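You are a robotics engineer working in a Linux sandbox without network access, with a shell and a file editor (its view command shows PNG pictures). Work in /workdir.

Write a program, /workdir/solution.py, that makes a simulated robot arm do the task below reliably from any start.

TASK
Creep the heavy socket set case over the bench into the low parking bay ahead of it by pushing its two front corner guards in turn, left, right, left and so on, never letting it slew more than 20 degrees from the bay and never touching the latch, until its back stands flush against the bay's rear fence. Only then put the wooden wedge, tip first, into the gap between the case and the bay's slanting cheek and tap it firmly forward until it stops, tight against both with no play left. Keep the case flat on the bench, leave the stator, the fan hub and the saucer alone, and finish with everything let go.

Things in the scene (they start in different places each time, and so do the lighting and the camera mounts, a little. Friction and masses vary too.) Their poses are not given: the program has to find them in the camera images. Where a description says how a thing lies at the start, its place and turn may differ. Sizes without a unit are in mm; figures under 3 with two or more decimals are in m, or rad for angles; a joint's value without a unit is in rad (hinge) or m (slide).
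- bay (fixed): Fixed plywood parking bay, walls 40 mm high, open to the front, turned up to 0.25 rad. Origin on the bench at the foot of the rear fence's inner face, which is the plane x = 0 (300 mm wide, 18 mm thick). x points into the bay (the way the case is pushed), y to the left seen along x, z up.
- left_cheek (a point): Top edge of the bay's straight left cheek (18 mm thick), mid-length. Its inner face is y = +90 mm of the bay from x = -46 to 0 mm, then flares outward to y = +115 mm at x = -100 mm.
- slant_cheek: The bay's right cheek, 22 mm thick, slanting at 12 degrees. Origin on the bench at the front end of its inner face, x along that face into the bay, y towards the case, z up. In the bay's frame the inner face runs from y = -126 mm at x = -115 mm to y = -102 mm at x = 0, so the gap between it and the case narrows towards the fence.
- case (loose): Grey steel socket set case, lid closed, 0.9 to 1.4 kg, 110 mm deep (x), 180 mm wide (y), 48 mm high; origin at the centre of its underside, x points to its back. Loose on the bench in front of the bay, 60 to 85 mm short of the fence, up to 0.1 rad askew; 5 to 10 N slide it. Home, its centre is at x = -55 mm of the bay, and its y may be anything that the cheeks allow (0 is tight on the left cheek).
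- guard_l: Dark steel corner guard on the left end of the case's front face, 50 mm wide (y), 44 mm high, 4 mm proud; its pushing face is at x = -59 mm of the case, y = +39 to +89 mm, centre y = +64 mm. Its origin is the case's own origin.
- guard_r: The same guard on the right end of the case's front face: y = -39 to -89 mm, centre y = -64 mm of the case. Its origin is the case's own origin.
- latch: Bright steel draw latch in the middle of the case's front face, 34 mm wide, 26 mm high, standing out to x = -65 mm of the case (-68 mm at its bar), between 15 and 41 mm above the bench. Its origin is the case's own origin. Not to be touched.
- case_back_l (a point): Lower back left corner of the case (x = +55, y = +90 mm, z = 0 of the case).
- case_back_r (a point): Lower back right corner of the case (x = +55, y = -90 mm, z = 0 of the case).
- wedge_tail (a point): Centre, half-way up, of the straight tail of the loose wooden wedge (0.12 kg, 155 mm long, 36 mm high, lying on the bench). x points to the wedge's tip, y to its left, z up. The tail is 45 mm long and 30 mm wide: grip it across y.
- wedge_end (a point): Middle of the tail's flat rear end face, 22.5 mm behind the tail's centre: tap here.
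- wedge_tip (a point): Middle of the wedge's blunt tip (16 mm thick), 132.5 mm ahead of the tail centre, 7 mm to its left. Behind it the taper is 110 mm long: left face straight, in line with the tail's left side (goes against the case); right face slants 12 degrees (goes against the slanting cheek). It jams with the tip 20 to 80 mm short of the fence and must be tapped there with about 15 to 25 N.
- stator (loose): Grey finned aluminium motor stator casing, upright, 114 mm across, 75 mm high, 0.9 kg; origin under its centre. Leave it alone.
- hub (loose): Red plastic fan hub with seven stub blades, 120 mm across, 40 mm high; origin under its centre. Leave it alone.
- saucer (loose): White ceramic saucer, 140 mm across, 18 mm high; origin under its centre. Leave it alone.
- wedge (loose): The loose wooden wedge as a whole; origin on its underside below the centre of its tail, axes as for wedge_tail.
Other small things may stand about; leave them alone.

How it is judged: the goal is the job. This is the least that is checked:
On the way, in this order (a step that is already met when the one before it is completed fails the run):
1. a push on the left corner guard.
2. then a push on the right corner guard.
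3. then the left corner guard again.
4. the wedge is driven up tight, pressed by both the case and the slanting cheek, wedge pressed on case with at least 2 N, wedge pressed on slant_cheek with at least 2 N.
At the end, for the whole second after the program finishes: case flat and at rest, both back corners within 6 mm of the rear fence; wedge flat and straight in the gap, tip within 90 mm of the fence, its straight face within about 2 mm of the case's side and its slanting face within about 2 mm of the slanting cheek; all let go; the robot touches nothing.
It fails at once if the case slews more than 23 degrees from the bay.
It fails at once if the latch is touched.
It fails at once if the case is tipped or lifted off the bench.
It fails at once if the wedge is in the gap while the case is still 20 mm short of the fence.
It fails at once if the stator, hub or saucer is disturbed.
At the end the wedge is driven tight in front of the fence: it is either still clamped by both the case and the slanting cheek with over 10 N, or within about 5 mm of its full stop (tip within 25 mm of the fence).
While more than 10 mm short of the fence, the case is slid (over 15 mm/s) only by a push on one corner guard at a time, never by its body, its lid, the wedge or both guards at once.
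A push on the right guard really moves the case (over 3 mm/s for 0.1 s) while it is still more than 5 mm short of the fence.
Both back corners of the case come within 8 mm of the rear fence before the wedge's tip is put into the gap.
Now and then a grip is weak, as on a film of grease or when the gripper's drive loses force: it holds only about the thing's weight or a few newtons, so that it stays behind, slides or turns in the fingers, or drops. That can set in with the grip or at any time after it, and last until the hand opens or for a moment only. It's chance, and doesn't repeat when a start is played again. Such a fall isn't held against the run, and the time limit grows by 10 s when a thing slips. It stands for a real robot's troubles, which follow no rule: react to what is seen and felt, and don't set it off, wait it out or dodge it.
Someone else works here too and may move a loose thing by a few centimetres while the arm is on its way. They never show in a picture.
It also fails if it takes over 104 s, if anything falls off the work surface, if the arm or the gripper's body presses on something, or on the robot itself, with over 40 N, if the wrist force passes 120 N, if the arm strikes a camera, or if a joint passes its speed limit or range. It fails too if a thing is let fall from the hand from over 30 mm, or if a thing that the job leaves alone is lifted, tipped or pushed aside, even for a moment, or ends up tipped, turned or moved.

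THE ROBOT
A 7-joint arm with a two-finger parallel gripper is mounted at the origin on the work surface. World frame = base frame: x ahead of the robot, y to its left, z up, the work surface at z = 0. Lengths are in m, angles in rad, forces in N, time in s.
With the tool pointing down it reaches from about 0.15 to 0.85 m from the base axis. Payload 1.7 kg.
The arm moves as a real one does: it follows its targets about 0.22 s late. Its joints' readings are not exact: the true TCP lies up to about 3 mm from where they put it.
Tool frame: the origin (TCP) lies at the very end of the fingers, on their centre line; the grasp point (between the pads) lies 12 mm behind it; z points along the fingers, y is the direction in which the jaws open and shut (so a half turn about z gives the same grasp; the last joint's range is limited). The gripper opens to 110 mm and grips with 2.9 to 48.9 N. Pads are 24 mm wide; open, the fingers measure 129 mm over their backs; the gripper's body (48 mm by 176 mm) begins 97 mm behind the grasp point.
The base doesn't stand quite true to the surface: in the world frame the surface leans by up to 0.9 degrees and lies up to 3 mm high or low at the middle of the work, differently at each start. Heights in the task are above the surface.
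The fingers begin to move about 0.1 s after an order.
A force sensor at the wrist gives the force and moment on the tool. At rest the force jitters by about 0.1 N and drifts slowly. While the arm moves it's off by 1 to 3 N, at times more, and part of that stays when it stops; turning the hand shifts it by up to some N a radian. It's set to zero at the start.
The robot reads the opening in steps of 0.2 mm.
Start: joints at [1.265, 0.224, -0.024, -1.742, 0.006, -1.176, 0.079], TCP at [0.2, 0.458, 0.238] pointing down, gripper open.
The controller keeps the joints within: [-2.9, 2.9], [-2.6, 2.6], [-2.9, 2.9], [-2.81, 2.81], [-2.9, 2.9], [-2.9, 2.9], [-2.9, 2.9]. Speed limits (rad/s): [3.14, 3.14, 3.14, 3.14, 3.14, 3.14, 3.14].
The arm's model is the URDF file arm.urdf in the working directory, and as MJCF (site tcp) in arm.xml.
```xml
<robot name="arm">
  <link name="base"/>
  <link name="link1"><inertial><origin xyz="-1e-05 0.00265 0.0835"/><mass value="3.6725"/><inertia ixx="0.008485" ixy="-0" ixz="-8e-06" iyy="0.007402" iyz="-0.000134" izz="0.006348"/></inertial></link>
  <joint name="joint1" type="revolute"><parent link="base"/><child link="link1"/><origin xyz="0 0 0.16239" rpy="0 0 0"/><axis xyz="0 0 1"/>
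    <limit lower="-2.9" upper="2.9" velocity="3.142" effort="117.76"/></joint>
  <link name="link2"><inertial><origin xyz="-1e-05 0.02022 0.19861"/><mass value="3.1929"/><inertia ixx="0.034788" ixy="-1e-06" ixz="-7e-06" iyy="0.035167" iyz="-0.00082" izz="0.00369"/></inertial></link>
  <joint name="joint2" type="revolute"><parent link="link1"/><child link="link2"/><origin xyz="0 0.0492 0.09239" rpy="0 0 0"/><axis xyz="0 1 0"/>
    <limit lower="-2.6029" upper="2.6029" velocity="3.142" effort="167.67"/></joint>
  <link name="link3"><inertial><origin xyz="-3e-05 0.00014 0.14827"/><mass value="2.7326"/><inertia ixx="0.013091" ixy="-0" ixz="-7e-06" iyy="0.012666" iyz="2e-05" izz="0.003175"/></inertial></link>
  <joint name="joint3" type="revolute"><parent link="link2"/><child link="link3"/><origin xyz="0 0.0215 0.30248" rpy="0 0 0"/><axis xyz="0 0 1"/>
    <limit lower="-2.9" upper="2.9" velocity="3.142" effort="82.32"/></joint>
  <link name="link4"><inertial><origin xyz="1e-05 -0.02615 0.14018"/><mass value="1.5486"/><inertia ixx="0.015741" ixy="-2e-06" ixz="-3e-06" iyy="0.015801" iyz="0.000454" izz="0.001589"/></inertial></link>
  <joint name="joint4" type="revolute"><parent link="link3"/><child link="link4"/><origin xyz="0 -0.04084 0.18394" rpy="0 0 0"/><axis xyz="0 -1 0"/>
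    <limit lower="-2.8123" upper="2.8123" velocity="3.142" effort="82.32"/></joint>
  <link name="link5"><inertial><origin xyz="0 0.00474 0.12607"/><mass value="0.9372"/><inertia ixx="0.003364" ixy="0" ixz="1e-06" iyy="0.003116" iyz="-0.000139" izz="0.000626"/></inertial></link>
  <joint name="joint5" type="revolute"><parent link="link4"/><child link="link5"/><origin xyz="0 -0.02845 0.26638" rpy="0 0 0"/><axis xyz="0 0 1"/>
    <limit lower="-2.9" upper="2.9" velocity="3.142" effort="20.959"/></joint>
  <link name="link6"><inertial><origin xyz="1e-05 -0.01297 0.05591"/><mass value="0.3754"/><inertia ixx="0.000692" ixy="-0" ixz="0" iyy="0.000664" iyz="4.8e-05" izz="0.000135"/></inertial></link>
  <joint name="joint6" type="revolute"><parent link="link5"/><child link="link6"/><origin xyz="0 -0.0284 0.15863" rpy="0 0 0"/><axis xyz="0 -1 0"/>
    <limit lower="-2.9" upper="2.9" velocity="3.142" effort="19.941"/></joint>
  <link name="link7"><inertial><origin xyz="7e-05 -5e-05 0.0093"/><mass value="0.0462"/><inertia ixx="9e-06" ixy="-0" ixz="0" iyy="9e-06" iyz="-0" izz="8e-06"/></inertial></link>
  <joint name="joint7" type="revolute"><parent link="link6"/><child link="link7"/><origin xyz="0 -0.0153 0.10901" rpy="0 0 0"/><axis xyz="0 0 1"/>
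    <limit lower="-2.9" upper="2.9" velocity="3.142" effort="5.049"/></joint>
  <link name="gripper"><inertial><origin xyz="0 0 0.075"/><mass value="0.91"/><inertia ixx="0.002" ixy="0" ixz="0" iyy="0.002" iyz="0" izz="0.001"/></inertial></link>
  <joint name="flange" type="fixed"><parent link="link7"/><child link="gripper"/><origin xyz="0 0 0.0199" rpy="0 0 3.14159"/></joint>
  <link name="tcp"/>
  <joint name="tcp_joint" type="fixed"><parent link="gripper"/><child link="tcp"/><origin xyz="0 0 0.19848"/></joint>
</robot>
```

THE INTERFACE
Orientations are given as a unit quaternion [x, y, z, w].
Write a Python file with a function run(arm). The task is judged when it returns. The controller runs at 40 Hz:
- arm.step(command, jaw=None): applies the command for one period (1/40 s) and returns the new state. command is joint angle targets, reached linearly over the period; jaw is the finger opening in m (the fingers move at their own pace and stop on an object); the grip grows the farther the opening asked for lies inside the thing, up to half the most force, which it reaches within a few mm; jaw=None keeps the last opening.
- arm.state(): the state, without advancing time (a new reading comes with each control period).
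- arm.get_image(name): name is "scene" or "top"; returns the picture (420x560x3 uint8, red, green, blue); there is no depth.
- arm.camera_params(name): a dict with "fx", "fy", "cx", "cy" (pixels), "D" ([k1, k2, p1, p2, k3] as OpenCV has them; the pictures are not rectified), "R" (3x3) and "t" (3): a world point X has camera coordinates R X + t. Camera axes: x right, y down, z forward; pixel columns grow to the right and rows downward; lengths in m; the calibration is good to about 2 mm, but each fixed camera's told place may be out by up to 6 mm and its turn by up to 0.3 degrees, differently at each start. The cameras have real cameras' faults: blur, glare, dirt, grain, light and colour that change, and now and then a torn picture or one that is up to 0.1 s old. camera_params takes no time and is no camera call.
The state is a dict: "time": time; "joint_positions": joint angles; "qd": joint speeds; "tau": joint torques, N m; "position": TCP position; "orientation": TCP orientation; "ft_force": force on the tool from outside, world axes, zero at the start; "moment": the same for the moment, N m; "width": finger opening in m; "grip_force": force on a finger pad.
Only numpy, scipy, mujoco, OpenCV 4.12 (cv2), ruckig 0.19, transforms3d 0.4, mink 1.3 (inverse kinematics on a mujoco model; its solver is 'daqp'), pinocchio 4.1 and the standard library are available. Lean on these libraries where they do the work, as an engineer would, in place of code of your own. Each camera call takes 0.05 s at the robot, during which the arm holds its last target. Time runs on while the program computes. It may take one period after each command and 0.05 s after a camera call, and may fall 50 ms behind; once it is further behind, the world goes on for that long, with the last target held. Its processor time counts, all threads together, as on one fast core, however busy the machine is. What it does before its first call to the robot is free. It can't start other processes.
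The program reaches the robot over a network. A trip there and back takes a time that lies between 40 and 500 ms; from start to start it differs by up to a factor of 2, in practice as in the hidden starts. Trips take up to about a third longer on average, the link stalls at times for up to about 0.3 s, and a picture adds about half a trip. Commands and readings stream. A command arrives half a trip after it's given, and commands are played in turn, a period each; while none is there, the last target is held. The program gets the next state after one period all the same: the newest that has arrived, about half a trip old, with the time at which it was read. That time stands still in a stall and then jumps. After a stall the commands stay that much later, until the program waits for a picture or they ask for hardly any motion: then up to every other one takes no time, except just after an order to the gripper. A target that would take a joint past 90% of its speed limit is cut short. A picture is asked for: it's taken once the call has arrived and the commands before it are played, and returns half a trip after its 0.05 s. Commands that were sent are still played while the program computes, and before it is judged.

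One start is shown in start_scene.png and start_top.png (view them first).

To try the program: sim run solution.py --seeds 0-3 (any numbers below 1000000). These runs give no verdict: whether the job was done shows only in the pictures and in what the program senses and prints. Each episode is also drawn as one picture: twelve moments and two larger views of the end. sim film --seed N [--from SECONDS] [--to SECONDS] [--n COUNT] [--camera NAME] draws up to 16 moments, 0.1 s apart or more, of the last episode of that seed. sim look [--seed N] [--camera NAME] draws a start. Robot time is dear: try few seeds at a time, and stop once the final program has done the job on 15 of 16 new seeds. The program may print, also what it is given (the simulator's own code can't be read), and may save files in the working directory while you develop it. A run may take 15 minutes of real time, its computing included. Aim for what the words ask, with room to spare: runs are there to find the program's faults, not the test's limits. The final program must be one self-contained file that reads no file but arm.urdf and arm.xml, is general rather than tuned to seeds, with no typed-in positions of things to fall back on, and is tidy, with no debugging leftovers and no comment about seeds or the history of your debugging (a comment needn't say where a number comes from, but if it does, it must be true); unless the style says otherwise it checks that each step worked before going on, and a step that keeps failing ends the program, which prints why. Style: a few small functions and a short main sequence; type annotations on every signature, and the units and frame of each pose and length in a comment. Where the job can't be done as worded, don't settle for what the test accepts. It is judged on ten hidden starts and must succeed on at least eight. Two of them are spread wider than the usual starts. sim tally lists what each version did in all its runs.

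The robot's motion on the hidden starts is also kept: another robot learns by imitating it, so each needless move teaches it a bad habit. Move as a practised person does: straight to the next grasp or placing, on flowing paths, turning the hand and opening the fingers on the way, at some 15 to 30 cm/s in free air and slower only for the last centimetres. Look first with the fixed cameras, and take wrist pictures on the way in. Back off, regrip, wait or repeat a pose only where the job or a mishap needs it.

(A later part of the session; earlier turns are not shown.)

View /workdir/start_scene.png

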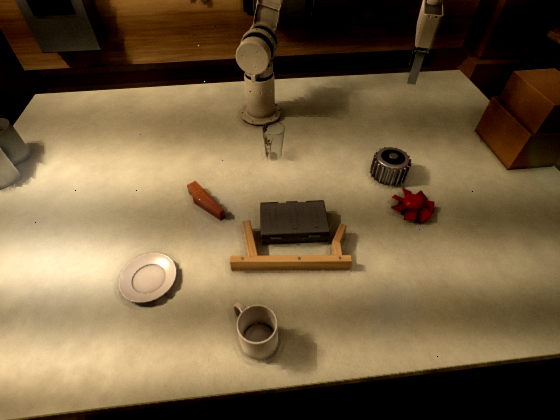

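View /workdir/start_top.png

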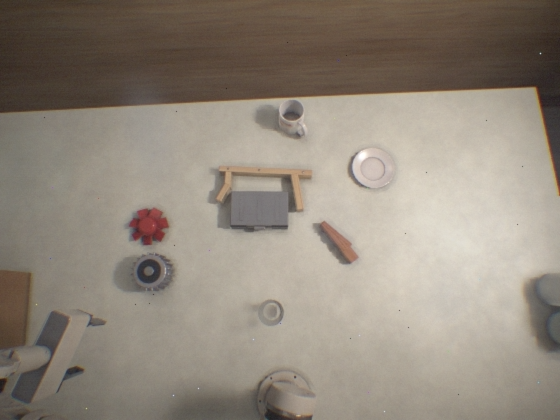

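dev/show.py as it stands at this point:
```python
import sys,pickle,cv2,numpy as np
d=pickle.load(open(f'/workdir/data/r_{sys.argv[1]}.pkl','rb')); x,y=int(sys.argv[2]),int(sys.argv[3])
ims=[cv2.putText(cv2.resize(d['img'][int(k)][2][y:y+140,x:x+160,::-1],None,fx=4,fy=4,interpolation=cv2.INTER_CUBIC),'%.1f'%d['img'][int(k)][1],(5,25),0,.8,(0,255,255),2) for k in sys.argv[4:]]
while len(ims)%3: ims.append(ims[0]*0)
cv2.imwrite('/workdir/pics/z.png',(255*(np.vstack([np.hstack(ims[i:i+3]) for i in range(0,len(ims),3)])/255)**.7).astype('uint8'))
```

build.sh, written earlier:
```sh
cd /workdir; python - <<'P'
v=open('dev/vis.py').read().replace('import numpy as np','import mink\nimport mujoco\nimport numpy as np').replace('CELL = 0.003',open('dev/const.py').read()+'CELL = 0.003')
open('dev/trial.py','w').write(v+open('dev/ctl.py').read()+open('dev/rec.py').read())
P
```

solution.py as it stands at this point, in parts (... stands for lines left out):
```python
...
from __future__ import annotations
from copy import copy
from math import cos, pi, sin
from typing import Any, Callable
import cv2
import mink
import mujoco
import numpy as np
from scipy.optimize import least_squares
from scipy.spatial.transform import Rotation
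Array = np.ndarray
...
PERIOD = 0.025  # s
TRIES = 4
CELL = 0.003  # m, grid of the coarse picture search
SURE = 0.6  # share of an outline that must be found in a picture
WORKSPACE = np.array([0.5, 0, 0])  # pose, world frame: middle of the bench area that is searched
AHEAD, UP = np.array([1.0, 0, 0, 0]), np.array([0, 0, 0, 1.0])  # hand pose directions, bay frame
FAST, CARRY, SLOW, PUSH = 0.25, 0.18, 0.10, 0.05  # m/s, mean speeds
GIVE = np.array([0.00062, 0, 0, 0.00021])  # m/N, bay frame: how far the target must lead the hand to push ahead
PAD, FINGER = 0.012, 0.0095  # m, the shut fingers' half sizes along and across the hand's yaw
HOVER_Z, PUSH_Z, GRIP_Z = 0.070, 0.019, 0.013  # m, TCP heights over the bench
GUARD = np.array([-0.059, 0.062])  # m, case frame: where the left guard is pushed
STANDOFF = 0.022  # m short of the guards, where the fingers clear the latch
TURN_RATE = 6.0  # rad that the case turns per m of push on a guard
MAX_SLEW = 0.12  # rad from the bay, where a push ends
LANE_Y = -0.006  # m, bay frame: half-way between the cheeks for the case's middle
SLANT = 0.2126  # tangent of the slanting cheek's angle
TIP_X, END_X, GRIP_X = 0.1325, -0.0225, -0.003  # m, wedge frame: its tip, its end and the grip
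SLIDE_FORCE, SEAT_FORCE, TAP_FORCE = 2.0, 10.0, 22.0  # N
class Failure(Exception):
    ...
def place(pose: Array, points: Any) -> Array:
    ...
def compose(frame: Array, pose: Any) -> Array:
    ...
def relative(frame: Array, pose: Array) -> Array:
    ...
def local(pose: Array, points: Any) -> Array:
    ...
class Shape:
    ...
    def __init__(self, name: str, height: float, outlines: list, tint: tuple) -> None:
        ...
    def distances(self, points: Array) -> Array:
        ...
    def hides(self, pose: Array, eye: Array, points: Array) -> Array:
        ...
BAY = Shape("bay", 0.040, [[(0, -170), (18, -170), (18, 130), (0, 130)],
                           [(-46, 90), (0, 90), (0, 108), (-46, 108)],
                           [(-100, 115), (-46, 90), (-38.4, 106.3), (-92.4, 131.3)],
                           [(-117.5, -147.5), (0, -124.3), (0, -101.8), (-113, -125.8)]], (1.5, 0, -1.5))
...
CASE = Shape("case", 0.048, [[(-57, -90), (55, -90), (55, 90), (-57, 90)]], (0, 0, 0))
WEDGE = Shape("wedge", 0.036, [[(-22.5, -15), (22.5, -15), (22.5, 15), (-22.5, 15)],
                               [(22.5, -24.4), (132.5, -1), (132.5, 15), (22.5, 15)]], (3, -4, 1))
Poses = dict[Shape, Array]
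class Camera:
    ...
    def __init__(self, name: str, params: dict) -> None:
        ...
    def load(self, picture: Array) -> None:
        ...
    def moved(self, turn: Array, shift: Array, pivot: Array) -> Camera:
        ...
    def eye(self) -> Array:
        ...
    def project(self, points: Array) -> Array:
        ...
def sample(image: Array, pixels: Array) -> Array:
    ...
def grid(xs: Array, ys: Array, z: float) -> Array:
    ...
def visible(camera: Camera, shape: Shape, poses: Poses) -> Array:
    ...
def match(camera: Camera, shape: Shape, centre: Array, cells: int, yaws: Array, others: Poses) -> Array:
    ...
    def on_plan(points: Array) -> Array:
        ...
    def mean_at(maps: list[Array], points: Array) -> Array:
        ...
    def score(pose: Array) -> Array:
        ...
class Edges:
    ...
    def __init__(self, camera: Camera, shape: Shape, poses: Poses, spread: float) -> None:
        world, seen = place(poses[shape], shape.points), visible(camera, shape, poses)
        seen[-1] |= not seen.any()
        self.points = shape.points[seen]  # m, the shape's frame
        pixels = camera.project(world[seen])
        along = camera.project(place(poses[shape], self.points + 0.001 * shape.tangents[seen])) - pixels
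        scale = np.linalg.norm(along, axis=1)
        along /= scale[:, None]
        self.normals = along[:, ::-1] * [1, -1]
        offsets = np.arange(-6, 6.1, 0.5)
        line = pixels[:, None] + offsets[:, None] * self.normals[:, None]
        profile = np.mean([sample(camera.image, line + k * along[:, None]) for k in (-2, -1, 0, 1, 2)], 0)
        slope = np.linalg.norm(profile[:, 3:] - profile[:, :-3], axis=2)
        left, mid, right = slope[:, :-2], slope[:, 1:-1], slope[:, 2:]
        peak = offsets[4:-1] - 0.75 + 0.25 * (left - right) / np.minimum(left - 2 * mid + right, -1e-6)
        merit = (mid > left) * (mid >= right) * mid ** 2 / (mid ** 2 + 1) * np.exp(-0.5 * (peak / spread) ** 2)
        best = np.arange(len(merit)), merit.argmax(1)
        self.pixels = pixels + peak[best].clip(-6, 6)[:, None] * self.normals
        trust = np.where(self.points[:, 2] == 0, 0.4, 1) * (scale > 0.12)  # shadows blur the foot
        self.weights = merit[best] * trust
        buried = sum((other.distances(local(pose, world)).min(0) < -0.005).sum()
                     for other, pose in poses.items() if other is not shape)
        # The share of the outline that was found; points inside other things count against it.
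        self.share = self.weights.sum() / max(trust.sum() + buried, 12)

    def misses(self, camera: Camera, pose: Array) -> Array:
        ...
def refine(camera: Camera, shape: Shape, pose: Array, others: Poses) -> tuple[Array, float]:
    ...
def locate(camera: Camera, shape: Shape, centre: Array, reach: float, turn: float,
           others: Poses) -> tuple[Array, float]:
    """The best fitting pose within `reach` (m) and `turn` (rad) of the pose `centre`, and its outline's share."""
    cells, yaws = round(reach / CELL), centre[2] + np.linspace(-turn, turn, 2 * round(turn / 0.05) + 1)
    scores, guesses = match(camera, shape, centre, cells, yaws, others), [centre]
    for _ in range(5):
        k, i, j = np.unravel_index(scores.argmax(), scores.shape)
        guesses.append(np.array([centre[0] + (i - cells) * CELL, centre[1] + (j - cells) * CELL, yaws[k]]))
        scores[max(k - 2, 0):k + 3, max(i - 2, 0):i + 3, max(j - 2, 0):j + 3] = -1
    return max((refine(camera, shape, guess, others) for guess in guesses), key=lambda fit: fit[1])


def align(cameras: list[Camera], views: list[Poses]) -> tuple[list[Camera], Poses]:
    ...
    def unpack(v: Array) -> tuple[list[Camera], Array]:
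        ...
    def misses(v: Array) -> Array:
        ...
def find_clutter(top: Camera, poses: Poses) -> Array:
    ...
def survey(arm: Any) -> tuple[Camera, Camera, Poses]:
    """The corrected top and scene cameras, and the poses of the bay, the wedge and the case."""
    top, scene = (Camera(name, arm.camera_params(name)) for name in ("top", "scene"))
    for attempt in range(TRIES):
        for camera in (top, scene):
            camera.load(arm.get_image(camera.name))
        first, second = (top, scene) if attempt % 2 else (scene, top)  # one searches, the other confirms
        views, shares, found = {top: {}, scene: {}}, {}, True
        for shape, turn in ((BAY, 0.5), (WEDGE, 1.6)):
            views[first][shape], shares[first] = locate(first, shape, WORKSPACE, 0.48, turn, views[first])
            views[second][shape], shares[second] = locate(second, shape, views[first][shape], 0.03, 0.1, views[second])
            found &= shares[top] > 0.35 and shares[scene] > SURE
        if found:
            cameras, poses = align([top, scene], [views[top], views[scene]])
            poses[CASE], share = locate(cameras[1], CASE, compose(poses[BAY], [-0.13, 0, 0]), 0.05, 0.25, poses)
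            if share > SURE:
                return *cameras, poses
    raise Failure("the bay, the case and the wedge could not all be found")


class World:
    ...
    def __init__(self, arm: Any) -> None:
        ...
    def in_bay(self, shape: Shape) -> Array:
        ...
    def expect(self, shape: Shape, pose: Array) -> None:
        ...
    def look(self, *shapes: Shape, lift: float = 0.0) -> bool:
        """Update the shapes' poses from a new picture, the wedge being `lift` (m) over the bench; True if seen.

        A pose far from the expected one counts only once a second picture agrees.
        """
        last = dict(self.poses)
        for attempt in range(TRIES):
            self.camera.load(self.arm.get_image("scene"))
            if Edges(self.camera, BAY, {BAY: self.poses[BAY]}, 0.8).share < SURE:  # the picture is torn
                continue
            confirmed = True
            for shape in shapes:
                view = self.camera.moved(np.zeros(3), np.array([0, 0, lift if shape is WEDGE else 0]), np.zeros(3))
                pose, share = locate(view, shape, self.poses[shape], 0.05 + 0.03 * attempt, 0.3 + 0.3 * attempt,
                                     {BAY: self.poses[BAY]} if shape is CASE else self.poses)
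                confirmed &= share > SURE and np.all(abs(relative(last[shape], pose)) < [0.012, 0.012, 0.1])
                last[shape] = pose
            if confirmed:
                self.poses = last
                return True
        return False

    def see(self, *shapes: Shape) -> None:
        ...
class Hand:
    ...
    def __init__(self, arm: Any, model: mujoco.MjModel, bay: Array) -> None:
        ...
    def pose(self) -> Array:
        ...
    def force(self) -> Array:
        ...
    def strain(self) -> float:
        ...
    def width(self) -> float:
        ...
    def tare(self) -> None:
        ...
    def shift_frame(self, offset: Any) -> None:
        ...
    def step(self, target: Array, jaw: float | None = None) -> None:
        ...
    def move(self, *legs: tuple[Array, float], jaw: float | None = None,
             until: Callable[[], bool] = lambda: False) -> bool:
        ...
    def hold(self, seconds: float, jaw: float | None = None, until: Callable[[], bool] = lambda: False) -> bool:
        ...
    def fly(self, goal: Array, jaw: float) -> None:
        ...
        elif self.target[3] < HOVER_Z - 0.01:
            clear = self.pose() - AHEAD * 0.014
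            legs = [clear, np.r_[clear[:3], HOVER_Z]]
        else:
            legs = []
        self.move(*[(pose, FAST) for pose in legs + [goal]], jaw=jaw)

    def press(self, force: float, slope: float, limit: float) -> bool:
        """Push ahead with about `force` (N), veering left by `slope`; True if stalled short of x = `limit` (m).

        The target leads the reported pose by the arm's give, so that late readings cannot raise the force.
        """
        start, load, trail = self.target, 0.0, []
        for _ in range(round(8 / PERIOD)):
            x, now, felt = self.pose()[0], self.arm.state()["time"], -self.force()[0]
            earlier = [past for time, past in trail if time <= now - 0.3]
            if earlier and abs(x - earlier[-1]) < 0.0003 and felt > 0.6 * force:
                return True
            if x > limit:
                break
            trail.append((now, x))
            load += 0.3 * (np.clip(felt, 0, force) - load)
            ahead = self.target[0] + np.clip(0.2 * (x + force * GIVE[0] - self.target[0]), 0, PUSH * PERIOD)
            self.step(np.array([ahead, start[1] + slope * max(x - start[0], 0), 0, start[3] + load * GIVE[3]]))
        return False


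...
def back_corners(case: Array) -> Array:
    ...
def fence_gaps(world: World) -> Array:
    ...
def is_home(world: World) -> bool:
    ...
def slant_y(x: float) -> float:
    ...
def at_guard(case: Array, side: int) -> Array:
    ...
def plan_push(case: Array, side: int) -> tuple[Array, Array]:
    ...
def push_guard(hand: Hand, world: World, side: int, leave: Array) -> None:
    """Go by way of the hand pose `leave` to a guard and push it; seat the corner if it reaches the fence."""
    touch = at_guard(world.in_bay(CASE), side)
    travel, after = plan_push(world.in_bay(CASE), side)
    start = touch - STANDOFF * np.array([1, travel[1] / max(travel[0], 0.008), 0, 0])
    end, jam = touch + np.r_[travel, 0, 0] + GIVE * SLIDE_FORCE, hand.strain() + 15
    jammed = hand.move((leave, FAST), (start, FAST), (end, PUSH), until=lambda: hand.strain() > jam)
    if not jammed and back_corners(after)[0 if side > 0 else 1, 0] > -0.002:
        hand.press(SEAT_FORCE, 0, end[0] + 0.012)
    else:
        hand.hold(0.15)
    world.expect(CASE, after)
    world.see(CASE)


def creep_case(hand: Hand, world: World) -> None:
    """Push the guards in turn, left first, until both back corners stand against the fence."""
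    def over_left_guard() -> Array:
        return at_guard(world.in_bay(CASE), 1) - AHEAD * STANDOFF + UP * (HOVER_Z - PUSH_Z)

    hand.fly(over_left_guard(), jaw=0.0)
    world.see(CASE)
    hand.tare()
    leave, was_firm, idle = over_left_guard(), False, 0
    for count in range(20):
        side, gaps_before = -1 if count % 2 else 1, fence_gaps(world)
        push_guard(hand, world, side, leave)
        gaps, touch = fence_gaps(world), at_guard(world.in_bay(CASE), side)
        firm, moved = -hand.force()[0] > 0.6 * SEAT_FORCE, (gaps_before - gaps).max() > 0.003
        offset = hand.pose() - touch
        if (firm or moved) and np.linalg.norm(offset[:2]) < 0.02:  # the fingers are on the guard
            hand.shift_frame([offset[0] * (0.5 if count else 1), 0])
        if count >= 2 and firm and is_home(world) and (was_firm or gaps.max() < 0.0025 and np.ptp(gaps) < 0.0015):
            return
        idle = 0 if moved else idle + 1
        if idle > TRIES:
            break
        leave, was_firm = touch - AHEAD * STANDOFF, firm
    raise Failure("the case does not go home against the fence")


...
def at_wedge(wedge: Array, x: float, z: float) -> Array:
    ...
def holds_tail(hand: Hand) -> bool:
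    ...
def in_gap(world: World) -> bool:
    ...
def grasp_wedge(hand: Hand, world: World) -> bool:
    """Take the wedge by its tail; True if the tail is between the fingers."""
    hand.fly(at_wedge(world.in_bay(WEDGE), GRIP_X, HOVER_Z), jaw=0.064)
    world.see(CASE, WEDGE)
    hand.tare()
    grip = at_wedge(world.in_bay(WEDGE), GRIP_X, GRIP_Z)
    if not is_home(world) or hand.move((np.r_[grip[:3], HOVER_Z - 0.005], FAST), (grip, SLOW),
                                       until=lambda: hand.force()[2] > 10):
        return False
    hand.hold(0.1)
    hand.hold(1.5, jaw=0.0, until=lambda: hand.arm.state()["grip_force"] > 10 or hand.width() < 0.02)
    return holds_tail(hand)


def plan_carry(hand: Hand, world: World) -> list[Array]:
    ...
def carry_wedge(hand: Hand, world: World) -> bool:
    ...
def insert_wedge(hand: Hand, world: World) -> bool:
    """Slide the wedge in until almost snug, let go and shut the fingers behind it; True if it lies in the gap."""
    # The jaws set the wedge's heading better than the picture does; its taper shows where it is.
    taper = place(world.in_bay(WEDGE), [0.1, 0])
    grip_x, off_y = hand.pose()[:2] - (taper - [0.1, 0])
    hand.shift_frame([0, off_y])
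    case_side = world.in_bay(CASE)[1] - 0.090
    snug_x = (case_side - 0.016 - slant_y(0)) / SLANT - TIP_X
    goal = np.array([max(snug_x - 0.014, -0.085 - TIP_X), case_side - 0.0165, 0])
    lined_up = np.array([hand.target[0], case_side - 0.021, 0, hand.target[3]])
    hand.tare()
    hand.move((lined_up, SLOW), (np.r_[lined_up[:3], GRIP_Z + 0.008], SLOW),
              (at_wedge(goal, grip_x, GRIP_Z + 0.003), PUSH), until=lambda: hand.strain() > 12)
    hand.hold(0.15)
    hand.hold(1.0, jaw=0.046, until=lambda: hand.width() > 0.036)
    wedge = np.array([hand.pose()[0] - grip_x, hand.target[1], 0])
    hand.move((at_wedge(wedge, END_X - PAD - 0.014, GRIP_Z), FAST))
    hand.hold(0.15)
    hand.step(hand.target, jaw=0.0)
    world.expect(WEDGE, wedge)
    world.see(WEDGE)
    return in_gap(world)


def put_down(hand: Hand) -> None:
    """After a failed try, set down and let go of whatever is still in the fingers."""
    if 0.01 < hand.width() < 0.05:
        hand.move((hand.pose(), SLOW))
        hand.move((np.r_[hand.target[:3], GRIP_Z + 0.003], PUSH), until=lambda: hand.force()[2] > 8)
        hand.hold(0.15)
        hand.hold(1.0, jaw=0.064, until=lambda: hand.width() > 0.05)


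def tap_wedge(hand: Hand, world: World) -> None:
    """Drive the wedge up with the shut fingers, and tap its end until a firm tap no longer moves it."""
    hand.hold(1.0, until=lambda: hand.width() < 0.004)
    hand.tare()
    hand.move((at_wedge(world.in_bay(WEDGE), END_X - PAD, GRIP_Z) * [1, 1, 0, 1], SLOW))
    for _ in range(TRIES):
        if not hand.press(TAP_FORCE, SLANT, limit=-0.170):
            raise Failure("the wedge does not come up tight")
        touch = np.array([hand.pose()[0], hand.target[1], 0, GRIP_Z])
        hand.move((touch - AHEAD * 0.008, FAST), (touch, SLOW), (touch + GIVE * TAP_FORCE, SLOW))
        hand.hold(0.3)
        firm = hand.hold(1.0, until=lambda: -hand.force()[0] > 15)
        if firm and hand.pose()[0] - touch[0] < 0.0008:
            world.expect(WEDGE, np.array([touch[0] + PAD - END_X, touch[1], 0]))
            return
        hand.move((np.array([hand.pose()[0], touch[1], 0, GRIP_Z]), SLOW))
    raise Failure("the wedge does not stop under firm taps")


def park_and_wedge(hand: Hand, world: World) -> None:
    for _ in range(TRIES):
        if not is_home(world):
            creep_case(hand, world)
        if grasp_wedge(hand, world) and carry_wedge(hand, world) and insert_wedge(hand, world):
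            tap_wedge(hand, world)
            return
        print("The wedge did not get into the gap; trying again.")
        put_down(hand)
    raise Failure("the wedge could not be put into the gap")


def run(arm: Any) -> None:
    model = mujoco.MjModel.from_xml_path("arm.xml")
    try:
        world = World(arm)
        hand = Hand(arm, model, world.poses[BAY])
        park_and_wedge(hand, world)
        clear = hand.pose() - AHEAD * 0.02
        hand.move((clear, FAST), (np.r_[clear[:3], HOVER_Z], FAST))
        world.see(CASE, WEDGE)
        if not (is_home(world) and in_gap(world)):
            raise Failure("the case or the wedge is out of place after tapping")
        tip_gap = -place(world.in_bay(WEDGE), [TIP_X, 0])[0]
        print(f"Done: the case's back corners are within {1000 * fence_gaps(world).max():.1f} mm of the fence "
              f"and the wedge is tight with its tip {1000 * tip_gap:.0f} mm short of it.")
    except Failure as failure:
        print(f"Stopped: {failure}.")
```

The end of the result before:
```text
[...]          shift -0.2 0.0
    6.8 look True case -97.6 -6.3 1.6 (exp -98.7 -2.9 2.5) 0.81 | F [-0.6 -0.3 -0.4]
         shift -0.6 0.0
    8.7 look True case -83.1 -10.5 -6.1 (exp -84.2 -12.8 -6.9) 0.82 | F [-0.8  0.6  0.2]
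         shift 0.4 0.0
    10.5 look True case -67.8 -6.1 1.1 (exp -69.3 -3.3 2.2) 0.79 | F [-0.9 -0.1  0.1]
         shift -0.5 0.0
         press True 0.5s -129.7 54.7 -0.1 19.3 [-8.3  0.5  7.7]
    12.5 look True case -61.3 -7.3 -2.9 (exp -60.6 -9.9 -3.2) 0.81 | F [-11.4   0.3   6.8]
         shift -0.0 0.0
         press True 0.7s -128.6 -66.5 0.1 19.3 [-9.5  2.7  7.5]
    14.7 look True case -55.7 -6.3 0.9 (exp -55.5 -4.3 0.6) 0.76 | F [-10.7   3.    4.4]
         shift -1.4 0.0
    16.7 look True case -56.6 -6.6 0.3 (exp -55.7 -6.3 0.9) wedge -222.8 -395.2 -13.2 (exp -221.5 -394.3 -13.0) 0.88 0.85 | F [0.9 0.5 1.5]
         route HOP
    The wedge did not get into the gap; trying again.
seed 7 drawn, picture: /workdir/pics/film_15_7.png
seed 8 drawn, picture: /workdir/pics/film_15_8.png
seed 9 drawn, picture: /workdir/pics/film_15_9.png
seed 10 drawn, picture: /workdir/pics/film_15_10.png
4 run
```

```bash
cd /workdir; ls -t data | head -5; sim film --seed 10 --from 17.2 --to 19.6 --n 16; python dev/show.py 0.00680 200 130 -3 -2 -1; cp pics/z.png pics/z1.png;  python dev/show.py 0.01973 220 130 -6 -5 -1;  python -c "
import cv2,numpy as np;cv2.imwrite('pics/z.png',np.vstack([cv2.imread('pics/z1.png'),cv2.imread('pics/z.png')]))"
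```

View /workdir/pics/z.png

```text
r_0.01973.pkl
r_0.00680.pkl
r_0.05815.pkl
r_0.01091.pkl
r_0.01248.pkl
picture: /workdir/pics/part_0_10.png
```

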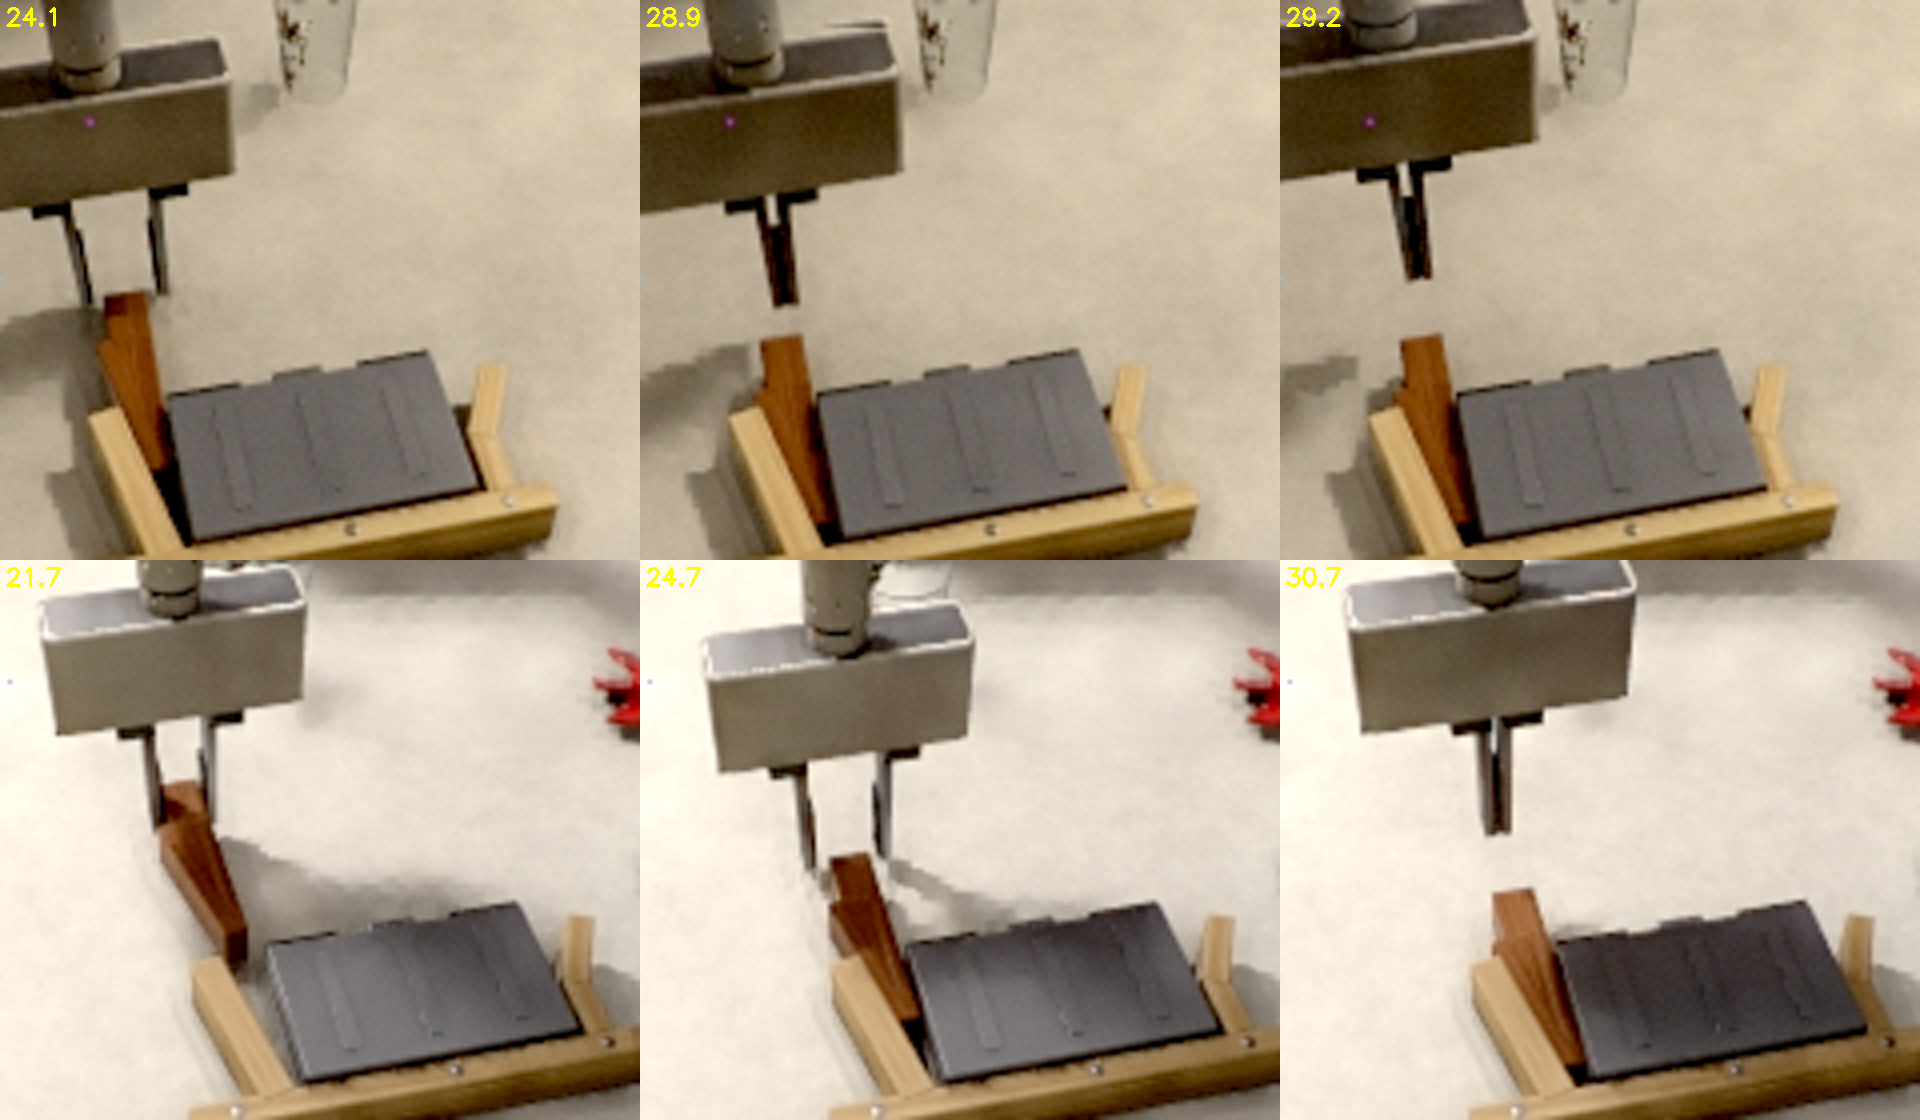

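View /workdir/pics/part_0_10.png

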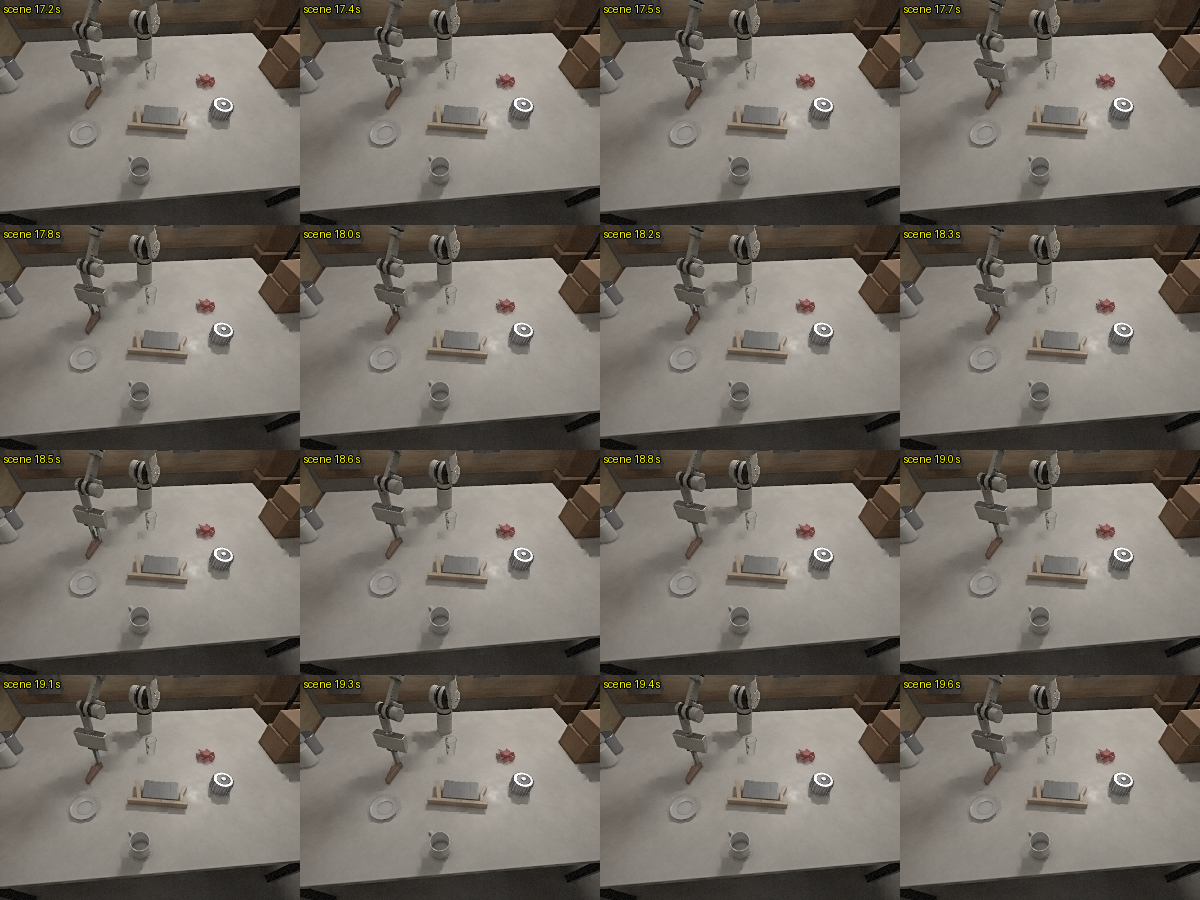

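```bash
cd /workdir; python - <<'E'
s=open('solution.py').read()
def rep(a,b):
    global s
    assert s.count(a)==1,a
    s=s.replace(a,b)
rep('''    def press(self''','''    def lower(self, z: float, lead: float) -> bool:
        """Go down to `z` (m), at most `lead` (m) below the reported pose; False if something stops the hand first."""
        for _ in range(round(8 / PERIOD)):
            if self.force()[2] > 8:
                break
            if self.target[3] < z + 0.0003:
                return True
            room = self.target[3] - max(z, self.pose()[3] - lead)
            self.step(self.target - UP * np.clip(0.4 * room, 0, PUSH * PERIOD))
        self.move((np.r_[self.target[:3], self.pose()[3]], SLOW))
        return False

    def press(self''')
rep('''    grip = at_wedge(world.in_bay(WEDGE), GRIP_X, GRIP_Z)
    if not is_home(world) or hand.move((np.r_[grip[:3], HOVER_Z - 0.005], FAST), (grip, SLOW),
                                       until=lambda: hand.force()[2] > 10):
        return False
    hand.hold(0.1)
''','''    if not is_home(world):
        return False
    wedge = world.in_bay(WEDGE)
    hand.move((at_wedge(wedge, GRIP_X, HOVER_Z - 0.005), FAST), (at_wedge(wedge, GRIP_X, WEDGE.height - 0.010), SLOW))
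    if not hand.lower(GRIP_Z, lead=0.013):
        return False
''')
rep('''    if 0.01 < hand.width() < 0.05:
        hand.move((hand.pose(), SLOW))
        hand.move((np.r_[hand.target[:3], GRIP_Z + 0.003], PUSH), until=lambda: hand.force()[2] > 8)
        hand.hold(0.15)
        hand.hold(1.0, jaw=0.064, until=lambda: hand.width() > 0.05)
''','''    hand.move((hand.pose(), FAST))
    if hand.width() < 0.06 and not hand.hold(0.4, until=lambda: hand.width() < 0.02):
        hand.lower(GRIP_Z + 0.003, lead=0.008)
        hand.hold(1.0, jaw=0.064, until=lambda: hand.width() > 0.06)
''')
rep('''    world.see(WEDGE)
    return in_gap''','''    world.look(WEDGE)  # if the gap hides too much of it, the taps will tell
    return in_gap''')
rep("for attempt in range(TRIES):\n            self.camera.load","for attempt in range(TRIES + 1):\n            self.camera.load")
rep('''{BAY: self.poses[BAY]} if shape is CASE else self.poses)''','''{BAY: last[BAY]} if shape is CASE else last)''')
rep("< -0.005).sum()","< -0.003).sum()")
rep('''    scores, guesses = match(camera, shape, centre, cells, yaws, others), [centre]
''','''    scores = match(camera, shape, centre, cells, yaws, others)
    best, share = refine(camera, shape, centre, others)
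    to_beat = share + 0.03  # near ties go to the expected pose
''')
rep('''        guesses.append(np.array([centre[0] + (i - cells) * CELL, centre[1] + (j - cells) * CELL, yaws[k]]))
''','')
rep('''    return max((refine(camera, shape, guess, others) for guess in guesses), key=lambda fit: fit[1])
''','''        pose, found = refine(camera, shape, np.r_[centre[:2] + (np.array([i, j]) - cells) * CELL, yaws[k]], others)
        if found > to_beat:
            best, share, to_beat = pose, found, found
    return best, share
''')
rep('''        world.see(CASE, WEDGE)
        if not (is_home(world) and in_gap(world)):''','''        world.see(CASE)
        if not (is_home(world) and in_gap(world)):''')
rep('''            world.expect(WEDGE, np.array([touch[0] + PAD - END_X, touch[1], 0]))
''','''            x = touch[0] + PAD - END_X  # the wedge has shoved the case leftwards as it slid along the cheek
            case_side = slant_y(x + TIP_X) + 0.016
            world.expect(WEDGE, np.array([x, case_side - 0.015, 0]))
            world.expect(CASE, np.array([world.in_bay(CASE)[0], min(case_side + 0.090, 0), 0]))
''')
rep('''        print(f"Done: the case's back corners are within {1000 * fence_gaps(world).max():.1f} mm of the fence "
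              f"and the wedge is tight with its tip {1000 * tip_gap:.0f} mm short of it.")''','''        left, right = 1000 * fence_gaps(world)
        print(f"Done: the case's back corners are seen {left:.1f} and {right:.1f} mm from the fence; "
              f"the wedge is tight, its tip {1000 * tip_gap:.0f} mm short of it.")''')
open('solution.py','w').write(s)
E
sh dev/build.sh; sim run dev/trial.py --seeds 10-15
```

```text
seed 10: ran (29.44 s, 1.23 s of it while the program computed)
  peaks (forces smoothed over 0.04 s; joint_speed as a share of its limit): {'wrist_N': 29.41, 'joint_speed': 0.31}
  printed:
    bay 649.7 46.2 -10.1
    3.4 look True case -129.0 -13.3 3.9 (exp -128.9 -13.2 3.8) 0.85 0.88 0.88 0.72 0.91 0.89 | F [-0.5  0.4 -0.5]
    5.1 look True case -116.9 -13.8 -6.4 (exp -118.5 -15.2 -6.9) 0.88 | F [-1.4 -0.3  1.8]
         shift 0.0 0.0
    7.1 look True case -97.9 -6.3 1.5 (exp -98.8 -2.9 2.6) 0.81 | F [-1.2 -0.8 -1.2]
         shift -0.4 0.0
    8.9 look True case -82.4 -11.0 -6.3 (exp -84.4 -12.9 -7.0) 0.82 | F [-1.4 -0.4 -1. ]
         shift -0.0 0.0
    10.8 look True case -66.7 -5.9 1.5 (exp -67.8 -3.3 2.2) 0.81 | F [-1.1 -0.9 -0.8]
         shift -0.3 0.0
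         press True 0.5s -129.5 54.4 -0.0 19.3 [-9.5 -0.5  7.6]
    12.9 look True case -60.3 -7.6 -2.5 (exp -59.5 -9.7 -2.9) 0.80 | F [-10.8  -0.7   3.9]
         shift -0.3 0.0
         press True 0.6s -128.5 -66.6 0.1 19.2 [-9.   2.7  6.2]
    15.0 look True case -56.6 -6.8 0.2 (exp -55.3 -4.9 0.4) 0.78 | F [-10.7   2.9   3.2]
         shift -0.6 0.0
    17.1 look True case -56.7 -6.7 0.3 (exp -56.6 -6.8 0.2) wedge -223.0 -395.4 -13.2 (exp -221.6 -394.3 -13.0) 0.87 0.86 | F [ 1.  -0.3  0.3]
         route HOP
    21.0 look True case -56.6 -6.8 0.3 (exp -56.7 -6.7 0.3) wedge -230.1 -116.7 -0.7 (exp -232.5 -118.7 0.0) 0.88 0.80 | F [-0.3 -0.4 -1.3]
         shift 0.0 -1.7
    23.3 look True wedge -200.7 -111.7 -0.9 (exp -198.5 -113.3 0.0) 0.88 | F [ 0.2 -0.   1.3]
         press True 2.4s -189.0 -104.1 -0.1 12.7 [-20.7  -5.   19. ]
    28.0 look True case -56.4 1.9 0.1 (exp -56.6 -0.5 0.0) 0.87 | F [-0.4 -0.2  0.9]
    Done: the case's back corners are seen 1.6 and 1.3 mm from the fence; the wedge is tight, its tip 22 mm short of it.
    key 0.04276
seed 11: ran (30.53 s, 1.2 s of it while the program computed)
  peaks (forces smoothed over 0.04 s; joint_speed as a share of its limit): {'wrist_N': 29.52, 'joint_speed': 0.33}
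  printed:
    bay 625.3 -41.3 -13.4
    3.3 look True case -135.7 -5.5 -4.7 (exp -135.8 -5.3 -4.7) 0.88 0.65 0.91 0.74 0.77 0.82 | F [ 0.8 -0.1 -1.4]
    4.6 look True case -131.1 -8.4 -6.5 (exp -130.2 -9.2 -6.9) 0.80 | F [-3.2  1.6  3.7]
         shift 2.0 0.0
    6.5 look True case -111.0 -3.9 5.6 (exp -113.0 -0.6 6.4) 0.70 | F [-3.  -0.2  1.8]
         shift -0.4 0.0
    8.6 look True case -90.9 -10.0 -5.4 (exp -92.7 -12.0 -7.0) 0.75 | F [-3.2  0.3  1.4]
         shift 0.2 0.0
    10.3 look True case -79.9 -5.5 2.2 (exp -78.3 -3.3 2.1) 0.73 | F [-2.6 -0.5  3. ]
         shift 0.6 0.0
    12.1 look True case -68.5 -8.6 -3.1 (exp -69.3 -10.9 -4.4) 0.81 | F [-2.7  0.9  2.5]
         shift 0.5 0.0
         press True 0.7s -129.0 -67.7 0.1 19.4 [-11.1   0.7   5.7]
    14.2 look True case -59.2 -5.5 2.6 (exp -59.1 -3.5 2.2) 0.69 | F [-13.1   1.    3.9]
         shift -0.6 0.0
         press True 0.6s -126.9 53.8 -0.0 19.3 [-11.4   1.3   7. ]
    16.3 look True case -56.1 -6.3 0.5 (exp -55.0 -7.7 -0.0) 0.76 | F [-12.8   1.9   3.7]
         shift 0.4 0.0
    18.6 look True case -55.9 -6.6 -0.1 (exp -56.1 -6.3 0.5) wedge -227.0 -347.0 1.3 (exp -227.8 -347.1 1.2) 0.80 0.89 | F [-1.4  0.2  1.4]
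         route low
    21.9 look True case -55.9 -6.0 0.5 (exp -55.9 -6.6 -0.1) wedge -265.9 -123.4 1.2 (exp -264.5 -118.6 0.0) 0.79 0.80 | F [ 0.2  0.3 -1.1]
         shift 0.0 2.0
    24.8 look True wedge -193.5 -111.5 -0.8 (exp -194.4 -112.5 0.0) 0.85 | F [ 0.1 -0.4  1.6]
         press True 2.1s -189.0 -105.3 -0.1 13.1 [-22.2  -2.6  20.7]
    29.2 look True case -55.9 1.7 0.0 (exp -55.9 -0.5 0.0) 0.79 | F [-0.4  0.3  0.2]
    Done: the case's back corners are seen 1.0 and 0.9 mm from the fence; the wedge is tight, its tip 22 mm short of it.
    key 0.03441
seed 12: ran (28.39 s, 1.74 s of it while the program computed)
  peaks (forces smoothed over 0.04 s; joint_speed as a share of its limit): {'wrist_N': 28.98, 'joint_speed': 0.37}
  printed:
    bay 631.7 45.8 -9.4
    3.9 look True case -129.8 -11.5 -4.5 (exp -129.7 -10.7 -4.2) 0.88 0.81 0.91 0.89 0.83 0.84 | F [-0.7  0.5 -0.8]
    5.2 look True case -122.7 -16.3 -8.2 (exp -125.1 -13.9 -7.4) 0.75 | F [-2.2  1.2  3.7]
         shift -2.3 0.0
    7.2 look True case -98.9 -4.7 0.9 (exp -101.2 -2.9 2.0) 0.77 | F [-1.7 -1.1  1.5]
         shift -0.9 0.0
    8.9 look True case -83.1 -12.0 -6.7 (exp -84.7 -12.6 -6.9) 0.77 | F [-2.4  0.5  3.5]
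         shift -0.1 0.0
    10.8 look True case -66.8 -5.0 1.2 (exp -67.4 -3.4 2.2) 0.79 | F [-1.9 -1.7  2.8]
         shift -0.1 0.0
         press True 0.7s -127.5 55.3 -0.0 19.4 [-11.4   0.6   7.5]
    12.9 look True case -57.8 -8.3 -2.2 (exp -59.4 -9.1 -2.9) 0.85 | F [-11.5  -0.1   3.6]
         shift -0.4 0.0
         press True 0.7s -126.0 -68.1 0.1 19.4 [-11.4   1.1   9.8]
    15.0 look True case -55.2 -7.9 0.1 (exp -54.3 -6.3 -0.3) 0.84 | F [-12.    1.    4.4]
         shift -0.0 0.0
    16.5 look True case -55.4 -8.1 -0.2 (exp -55.2 -7.9 0.1) wedge -119.0 -248.6 13.8 (exp -118.9 -248.5 13.8) 0.87 0.91 | F [-0.1 -0.4  0.5]
         route low
    19.7 look True case -55.3 -8.3 -0.2 (exp -55.4 -8.1 -0.2) wedge -263.7 -120.6 -0.4 (exp -264.5 -120.1 0.0) 0.89 0.89 | F [ 0.5  0.  -0.6]
         shift 0.0 0.2
    22.2 look True wedge -204.8 -111.4 -1.5 (exp -205.6 -114.8 0.0) 0.94 | F [-0.4  0.3  1.3]
         press True 2.5s -187.0 -102.2 -0.2 13.3 [-22.9  -5.8  13.8]
    27.0 look True case -55.1 0.1 -0.2 (exp -55.3 -0.0 0.0) 0.87 | F [ 0.8 -0.1  0.1]
    Done: the case's back corners are seen -0.1 and 0.4 mm from the fence; the wedge is tight, its tip 20 mm short of it.
    key 0.01949
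seed 13: ran (41.52 s, 2.13 s of it while the program computed)
  peaks (forces smoothed over 0.04 s; joint_speed as a share of its limit): {'wrist_N': 38.41, 'joint_speed': 0.47}; upsets: ['wedge was moved 32 mm at 20.0 s']
  printed:
    bay 695.8 -7.8 -6.8
    4.2 look True case -138.3 -5.8 -5.6 (exp -138.4 -5.7 -5.5) 0.89 0.82 0.90 0.70 0.85 0.85 | F [ 0.1  0.8 -0.3]
    5.6 look True case -132.0 -8.9 -8.2 (exp -132.8 -9.6 -7.7) 0.87 | F [-2.6  2.1  3.9]
         shift -0.6 0.0
    7.6 look True case -110.9 -6.9 3.2 (exp -114.1 -1.8 5.2) 0.81 | F [-1.7 -0.9 -1. ]
         shift -0.8 0.0
    9.5 look True case -94.4 -8.8 -6.1 (exp -96.8 -12.8 -7.1) 0.87 | F [-1.5  0.2 -0.9]
         shift -0.3 0.0
    11.4 look True case -81.1 -6.7 1.4 (exp -82.2 -3.1 1.9) 0.86 | F [-2.4 -1.2  1.3]
         shift -0.5 0.0
    13.1 look True case -70.9 -8.2 -4.4 (exp -71.5 -11.4 -4.7) 0.87 | F [-2.3  0.7  2.2]
         shift 0.2 0.0
    14.8 look True case -60.6 -6.2 1.3 (exp -61.0 -3.2 1.8) 0.88 | F [-2.3 -1.8  1.9]
         shift -0.1 0.0
         press True 0.7s -127.1 54.5 0.0 19.2 [-10.2  -1.1   6.5]
    16.9 look True case -56.3 -6.4 -0.7 (exp -56.7 -8.3 -1.1) 0.91 | F [-12.  -1.   5.]
         shift -0.3 0.0
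         press True 0.6s -126.8 -67.2 0.1 19.4 [-9.6  1.8  7.4]
    18.9 look True case -55.5 -6.4 0.4 (exp -54.8 -5.5 0.1) 0.89 | F [-11.8   1.7   5.2]
         shift -0.4 0.0
    21.2 look True case -55.8 -6.5 0.2 (exp -55.5 -6.4 0.4) wedge -273.6 -400.1 27.4 (exp -259.1 -371.1 27.3) 0.91 0.90 0.91 0.92 | F [ 0.5 -0.1  0.4]
         route low
    25.4 look True case -55.8 -6.6 0.2 (exp -55.8 -6.5 0.2) wedge -263.1 -125.1 -0.4 (exp -264.5 -118.5 0.0) 0.91 0.79 | F [-0.1  0.2 -1.5]
         shift 0.0 5.7
    28.0 look True wedge -247.9 -107.5 -1.4 (exp -231.3 -114.1 0.0) 0.88 0.89 | F [ 0.5 -0.4  2.9]
    The wedge did not get into the gap; trying again.
    30.1 look True case -55.6 -6.2 -0.0 (exp -55.8 -6.6 0.2) wedge -249.0 -106.5 -1.5 (exp -247.9 -107.5 -1.4) 0.90 0.90 | F [ 0.  -0.6  0.7]
         route low
    32.6 look True case -55.6 -6.5 0.1 (exp -55.6 -6.2 -0.0) wedge -262.1 -107.8 -3.3 (exp -264.5 -118.2 0.0) 0.90 0.89 | F [ 0.4  0.6 -0.3]
         shift 0.0 -3.8
    35.3 look True wedge -198.0 -109.5 -1.8 (exp -196.6 -113.0 0.0) 0.88 | F [-0.4 -0.3  1.4]
         press True 2.3s -187.5 -101.4 -0.2 13.8 [-24.6  -5.7  18.1]
    40.1 look True case -55.9 0.4 -0.1 (exp -55.6 -0.2 0.0) 0.91 | F [ 0.5 -0.5  0.4]
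    Done: the case's back corners are seen 0.7 and 1.0 mm from the fence; the wedge is tight, its tip 21 mm short of it.
    key 0.01145
seed 14: ran (30.95 s, 1.72 s of it while the program computed)
  peaks (forces smoothed over 0.04 s; joint_speed as a share of its limit): {'wrist_N': 24.94, 'joint_speed': 0.4}
  printed:
    bay 597.4 -84.5 10.6
    4.2 look True case -123.0 -9.7 2.0 (exp -123.3 -9.8 2.2) 0.85 0.85 0.84 0.75 0.84 0.85 | F [-1.   0.5 -0.3]
    5.9 look True case -109.5 -11.9 -7.8 (exp -111.8 -13.6 -7.1) 0.81 | F [-1.   0.1  1.7]
         shift -1.4 0.0
    7.8 look True case -92.8 -6.6 0.9 (exp -93.1 -3.4 2.1) 0.83 | F [-1.3 -0.6  0.5]
         shift 0.2 0.0
    9.6 look True case -79.4 -10.5 -6.6 (exp -81.0 -12.5 -6.4) 0.83 | F [-1.   0.3  1.4]
         shift -0.3 0.0
    11.6 look True case -65.1 -6.0 1.0 (exp -65.4 -3.3 2.1) 0.87 | F [-0.9 -1.6  0.9]
         shift 0.2 0.0
         press True 0.7s -127.2 55.0 -0.1 19.3 [-9.2  0.3  7.5]
    13.8 look True case -57.9 -7.0 -2.8 (exp -59.0 -9.2 -2.6) 0.86 | F [-10.5  -0.6   3.3]
         shift -0.5 0.0
         press True 0.8s -125.9 -66.1 -0.1 19.4 [-10.2  -1.7   7.9]
    16.0 look True case -54.8 -6.3 -0.3 (exp -53.9 -5.0 -0.4) 0.87 | F [-12.   -2.3   3.5]
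         shift 0.1 0.0
    17.6 look True case -54.7 -6.2 -0.3 (exp -54.8 -6.3 -0.3) wedge -125.5 -212.4 -9.8 (exp -126.7 -212.9 -9.7) 0.91 0.84 | F [ 0.5 -1.1 -0. ]
         route low
    21.8 look True case -54.8 -6.5 -0.1 (exp -54.7 -6.2 -0.3) wedge -264.0 -116.2 -1.3 (exp -264.5 -118.2 0.0) 0.88 0.80 0.89 0.82 0.90 0.82 | F [ 0.7  0.6 -0.7]
         shift 0.0 0.2
    24.7 look True wedge -196.5 -110.2 -0.9 (exp -196.9 -113.0 0.0) 0.88 | F [ 0.1 -0.3  1. ]
         press True 2.6s -186.9 -102.7 -0.4 13.6 [-21.9  -8.    7.1]
    29.6 look True case -54.7 0.7 -0.1 (exp -54.8 -0.0 0.0) 0.91 | F [ 0.3 -0.4  0.5]
    Done: the case's back corners are seen -0.5 and -0.2 mm from the fence; the wedge is tight, its tip 20 mm short of it.
    key 0.03330
seed 15: ran (30.53 s, 0.78 s of it while the program computed)
  peaks (forces smoothed over 0.04 s; joint_speed as a share of its limit): {'wrist_N': 35.96, 'joint_speed': 0.38}
  printed:
    bay 613.5 165.9 -12.9
    2.7 look True case -125.0 -12.9 -1.7 (exp -125.1 -12.9 -1.7) 0.87 0.81 0.85 0.81 0.86 0.85 | F [ 0.1  0.4 -0.6]
    4.1 look True case -117.6 -13.8 -6.9 (exp -118.3 -15.3 -7.0) 0.83 | F [-3.3  0.4  4.2]
         shift 0.5 0.0
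    6.0 look True case -97.5 -6.4 2.1 (exp -99.1 -2.8 2.6) 0.81 | F [-2.6 -1.9 -0.4]
         shift -0.7 0.0
    8.0 look True case -83.8 -10.7 -5.7 (exp -83.7 -12.9 -7.0) 0.84 | F [-2.3  0.4  0.1]
         shift 0.9 0.0
    9.9 look True case -68.6 -6.8 1.5 (exp -70.1 -3.3 2.2) 0.80 | F [-2.7 -1.5  0.9]
         shift -0.4 0.0
         press True 0.9s -127.9 54.5 -0.0 19.6 [-12.9   0.2   6.9]
    12.2 look True case -59.1 -10.3 -2.7 (exp -61.5 -10.2 -3.0) 0.86 | F [-13.1  -0.8   3.2]
         shift -0.1 0.0
         press True 0.6s -127.3 -69.1 0.1 19.4 [-10.3  -0.1   6.4]
    14.3 look True case -55.6 -10.1 0.2 (exp -54.2 -7.3 -0.3) 0.84 | F [-12.8   0.4   3.9]
         shift -0.5 0.0
    16.8 look True case -55.4 -10.3 0.1 (exp -55.6 -10.1 0.2) wedge -48.0 -514.6 13.9 (exp -48.6 -515.6 14.3) 0.87 0.85 | F [-0.1 -0.5  0.9]
         route HOP
    21.5 look True case -55.5 -10.4 0.0 (exp -55.4 -10.3 0.1) wedge -226.6 -120.4 -0.7 (exp -232.5 -122.3 0.0) 0.86 0.79 | F [ 0.5 -0.2 -0.9]
         shift 0.0 -1.3
    23.4 look True wedge -222.8 -115.2 -1.5 (exp -214.9 -116.9 0.0) 0.80 | F [-0.9  0.2  0.6]
         press True 3.4s -187.8 -103.1 0.0 13.4 [-27.1  -2.5  15.3]
    29.2 look True case -55.6 0.6 -0.4 (exp -55.5 -0.2 0.0) 0.86 | F [-0.  -0.7  0.7]
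    Done: the case's back corners are seen 0.1 and 1.2 mm from the fence; the wedge is tight, its tip 21 mm short of it.
    key 0.01946
seed 10 drawn, picture: /workdir/pics/film_21_10.png
seed 11 drawn, picture: /workdir/pics/film_21_11.png
seed 12 drawn, picture: /workdir/pics/film_21_12.png
seed 13 drawn, picture: /workdir/pics/film_21_13.png
seed 14 drawn, picture: /workdir/pics/film_21_14.png
seed 15 drawn, picture: /workdir/pics/film_21_15.png
6 run
```

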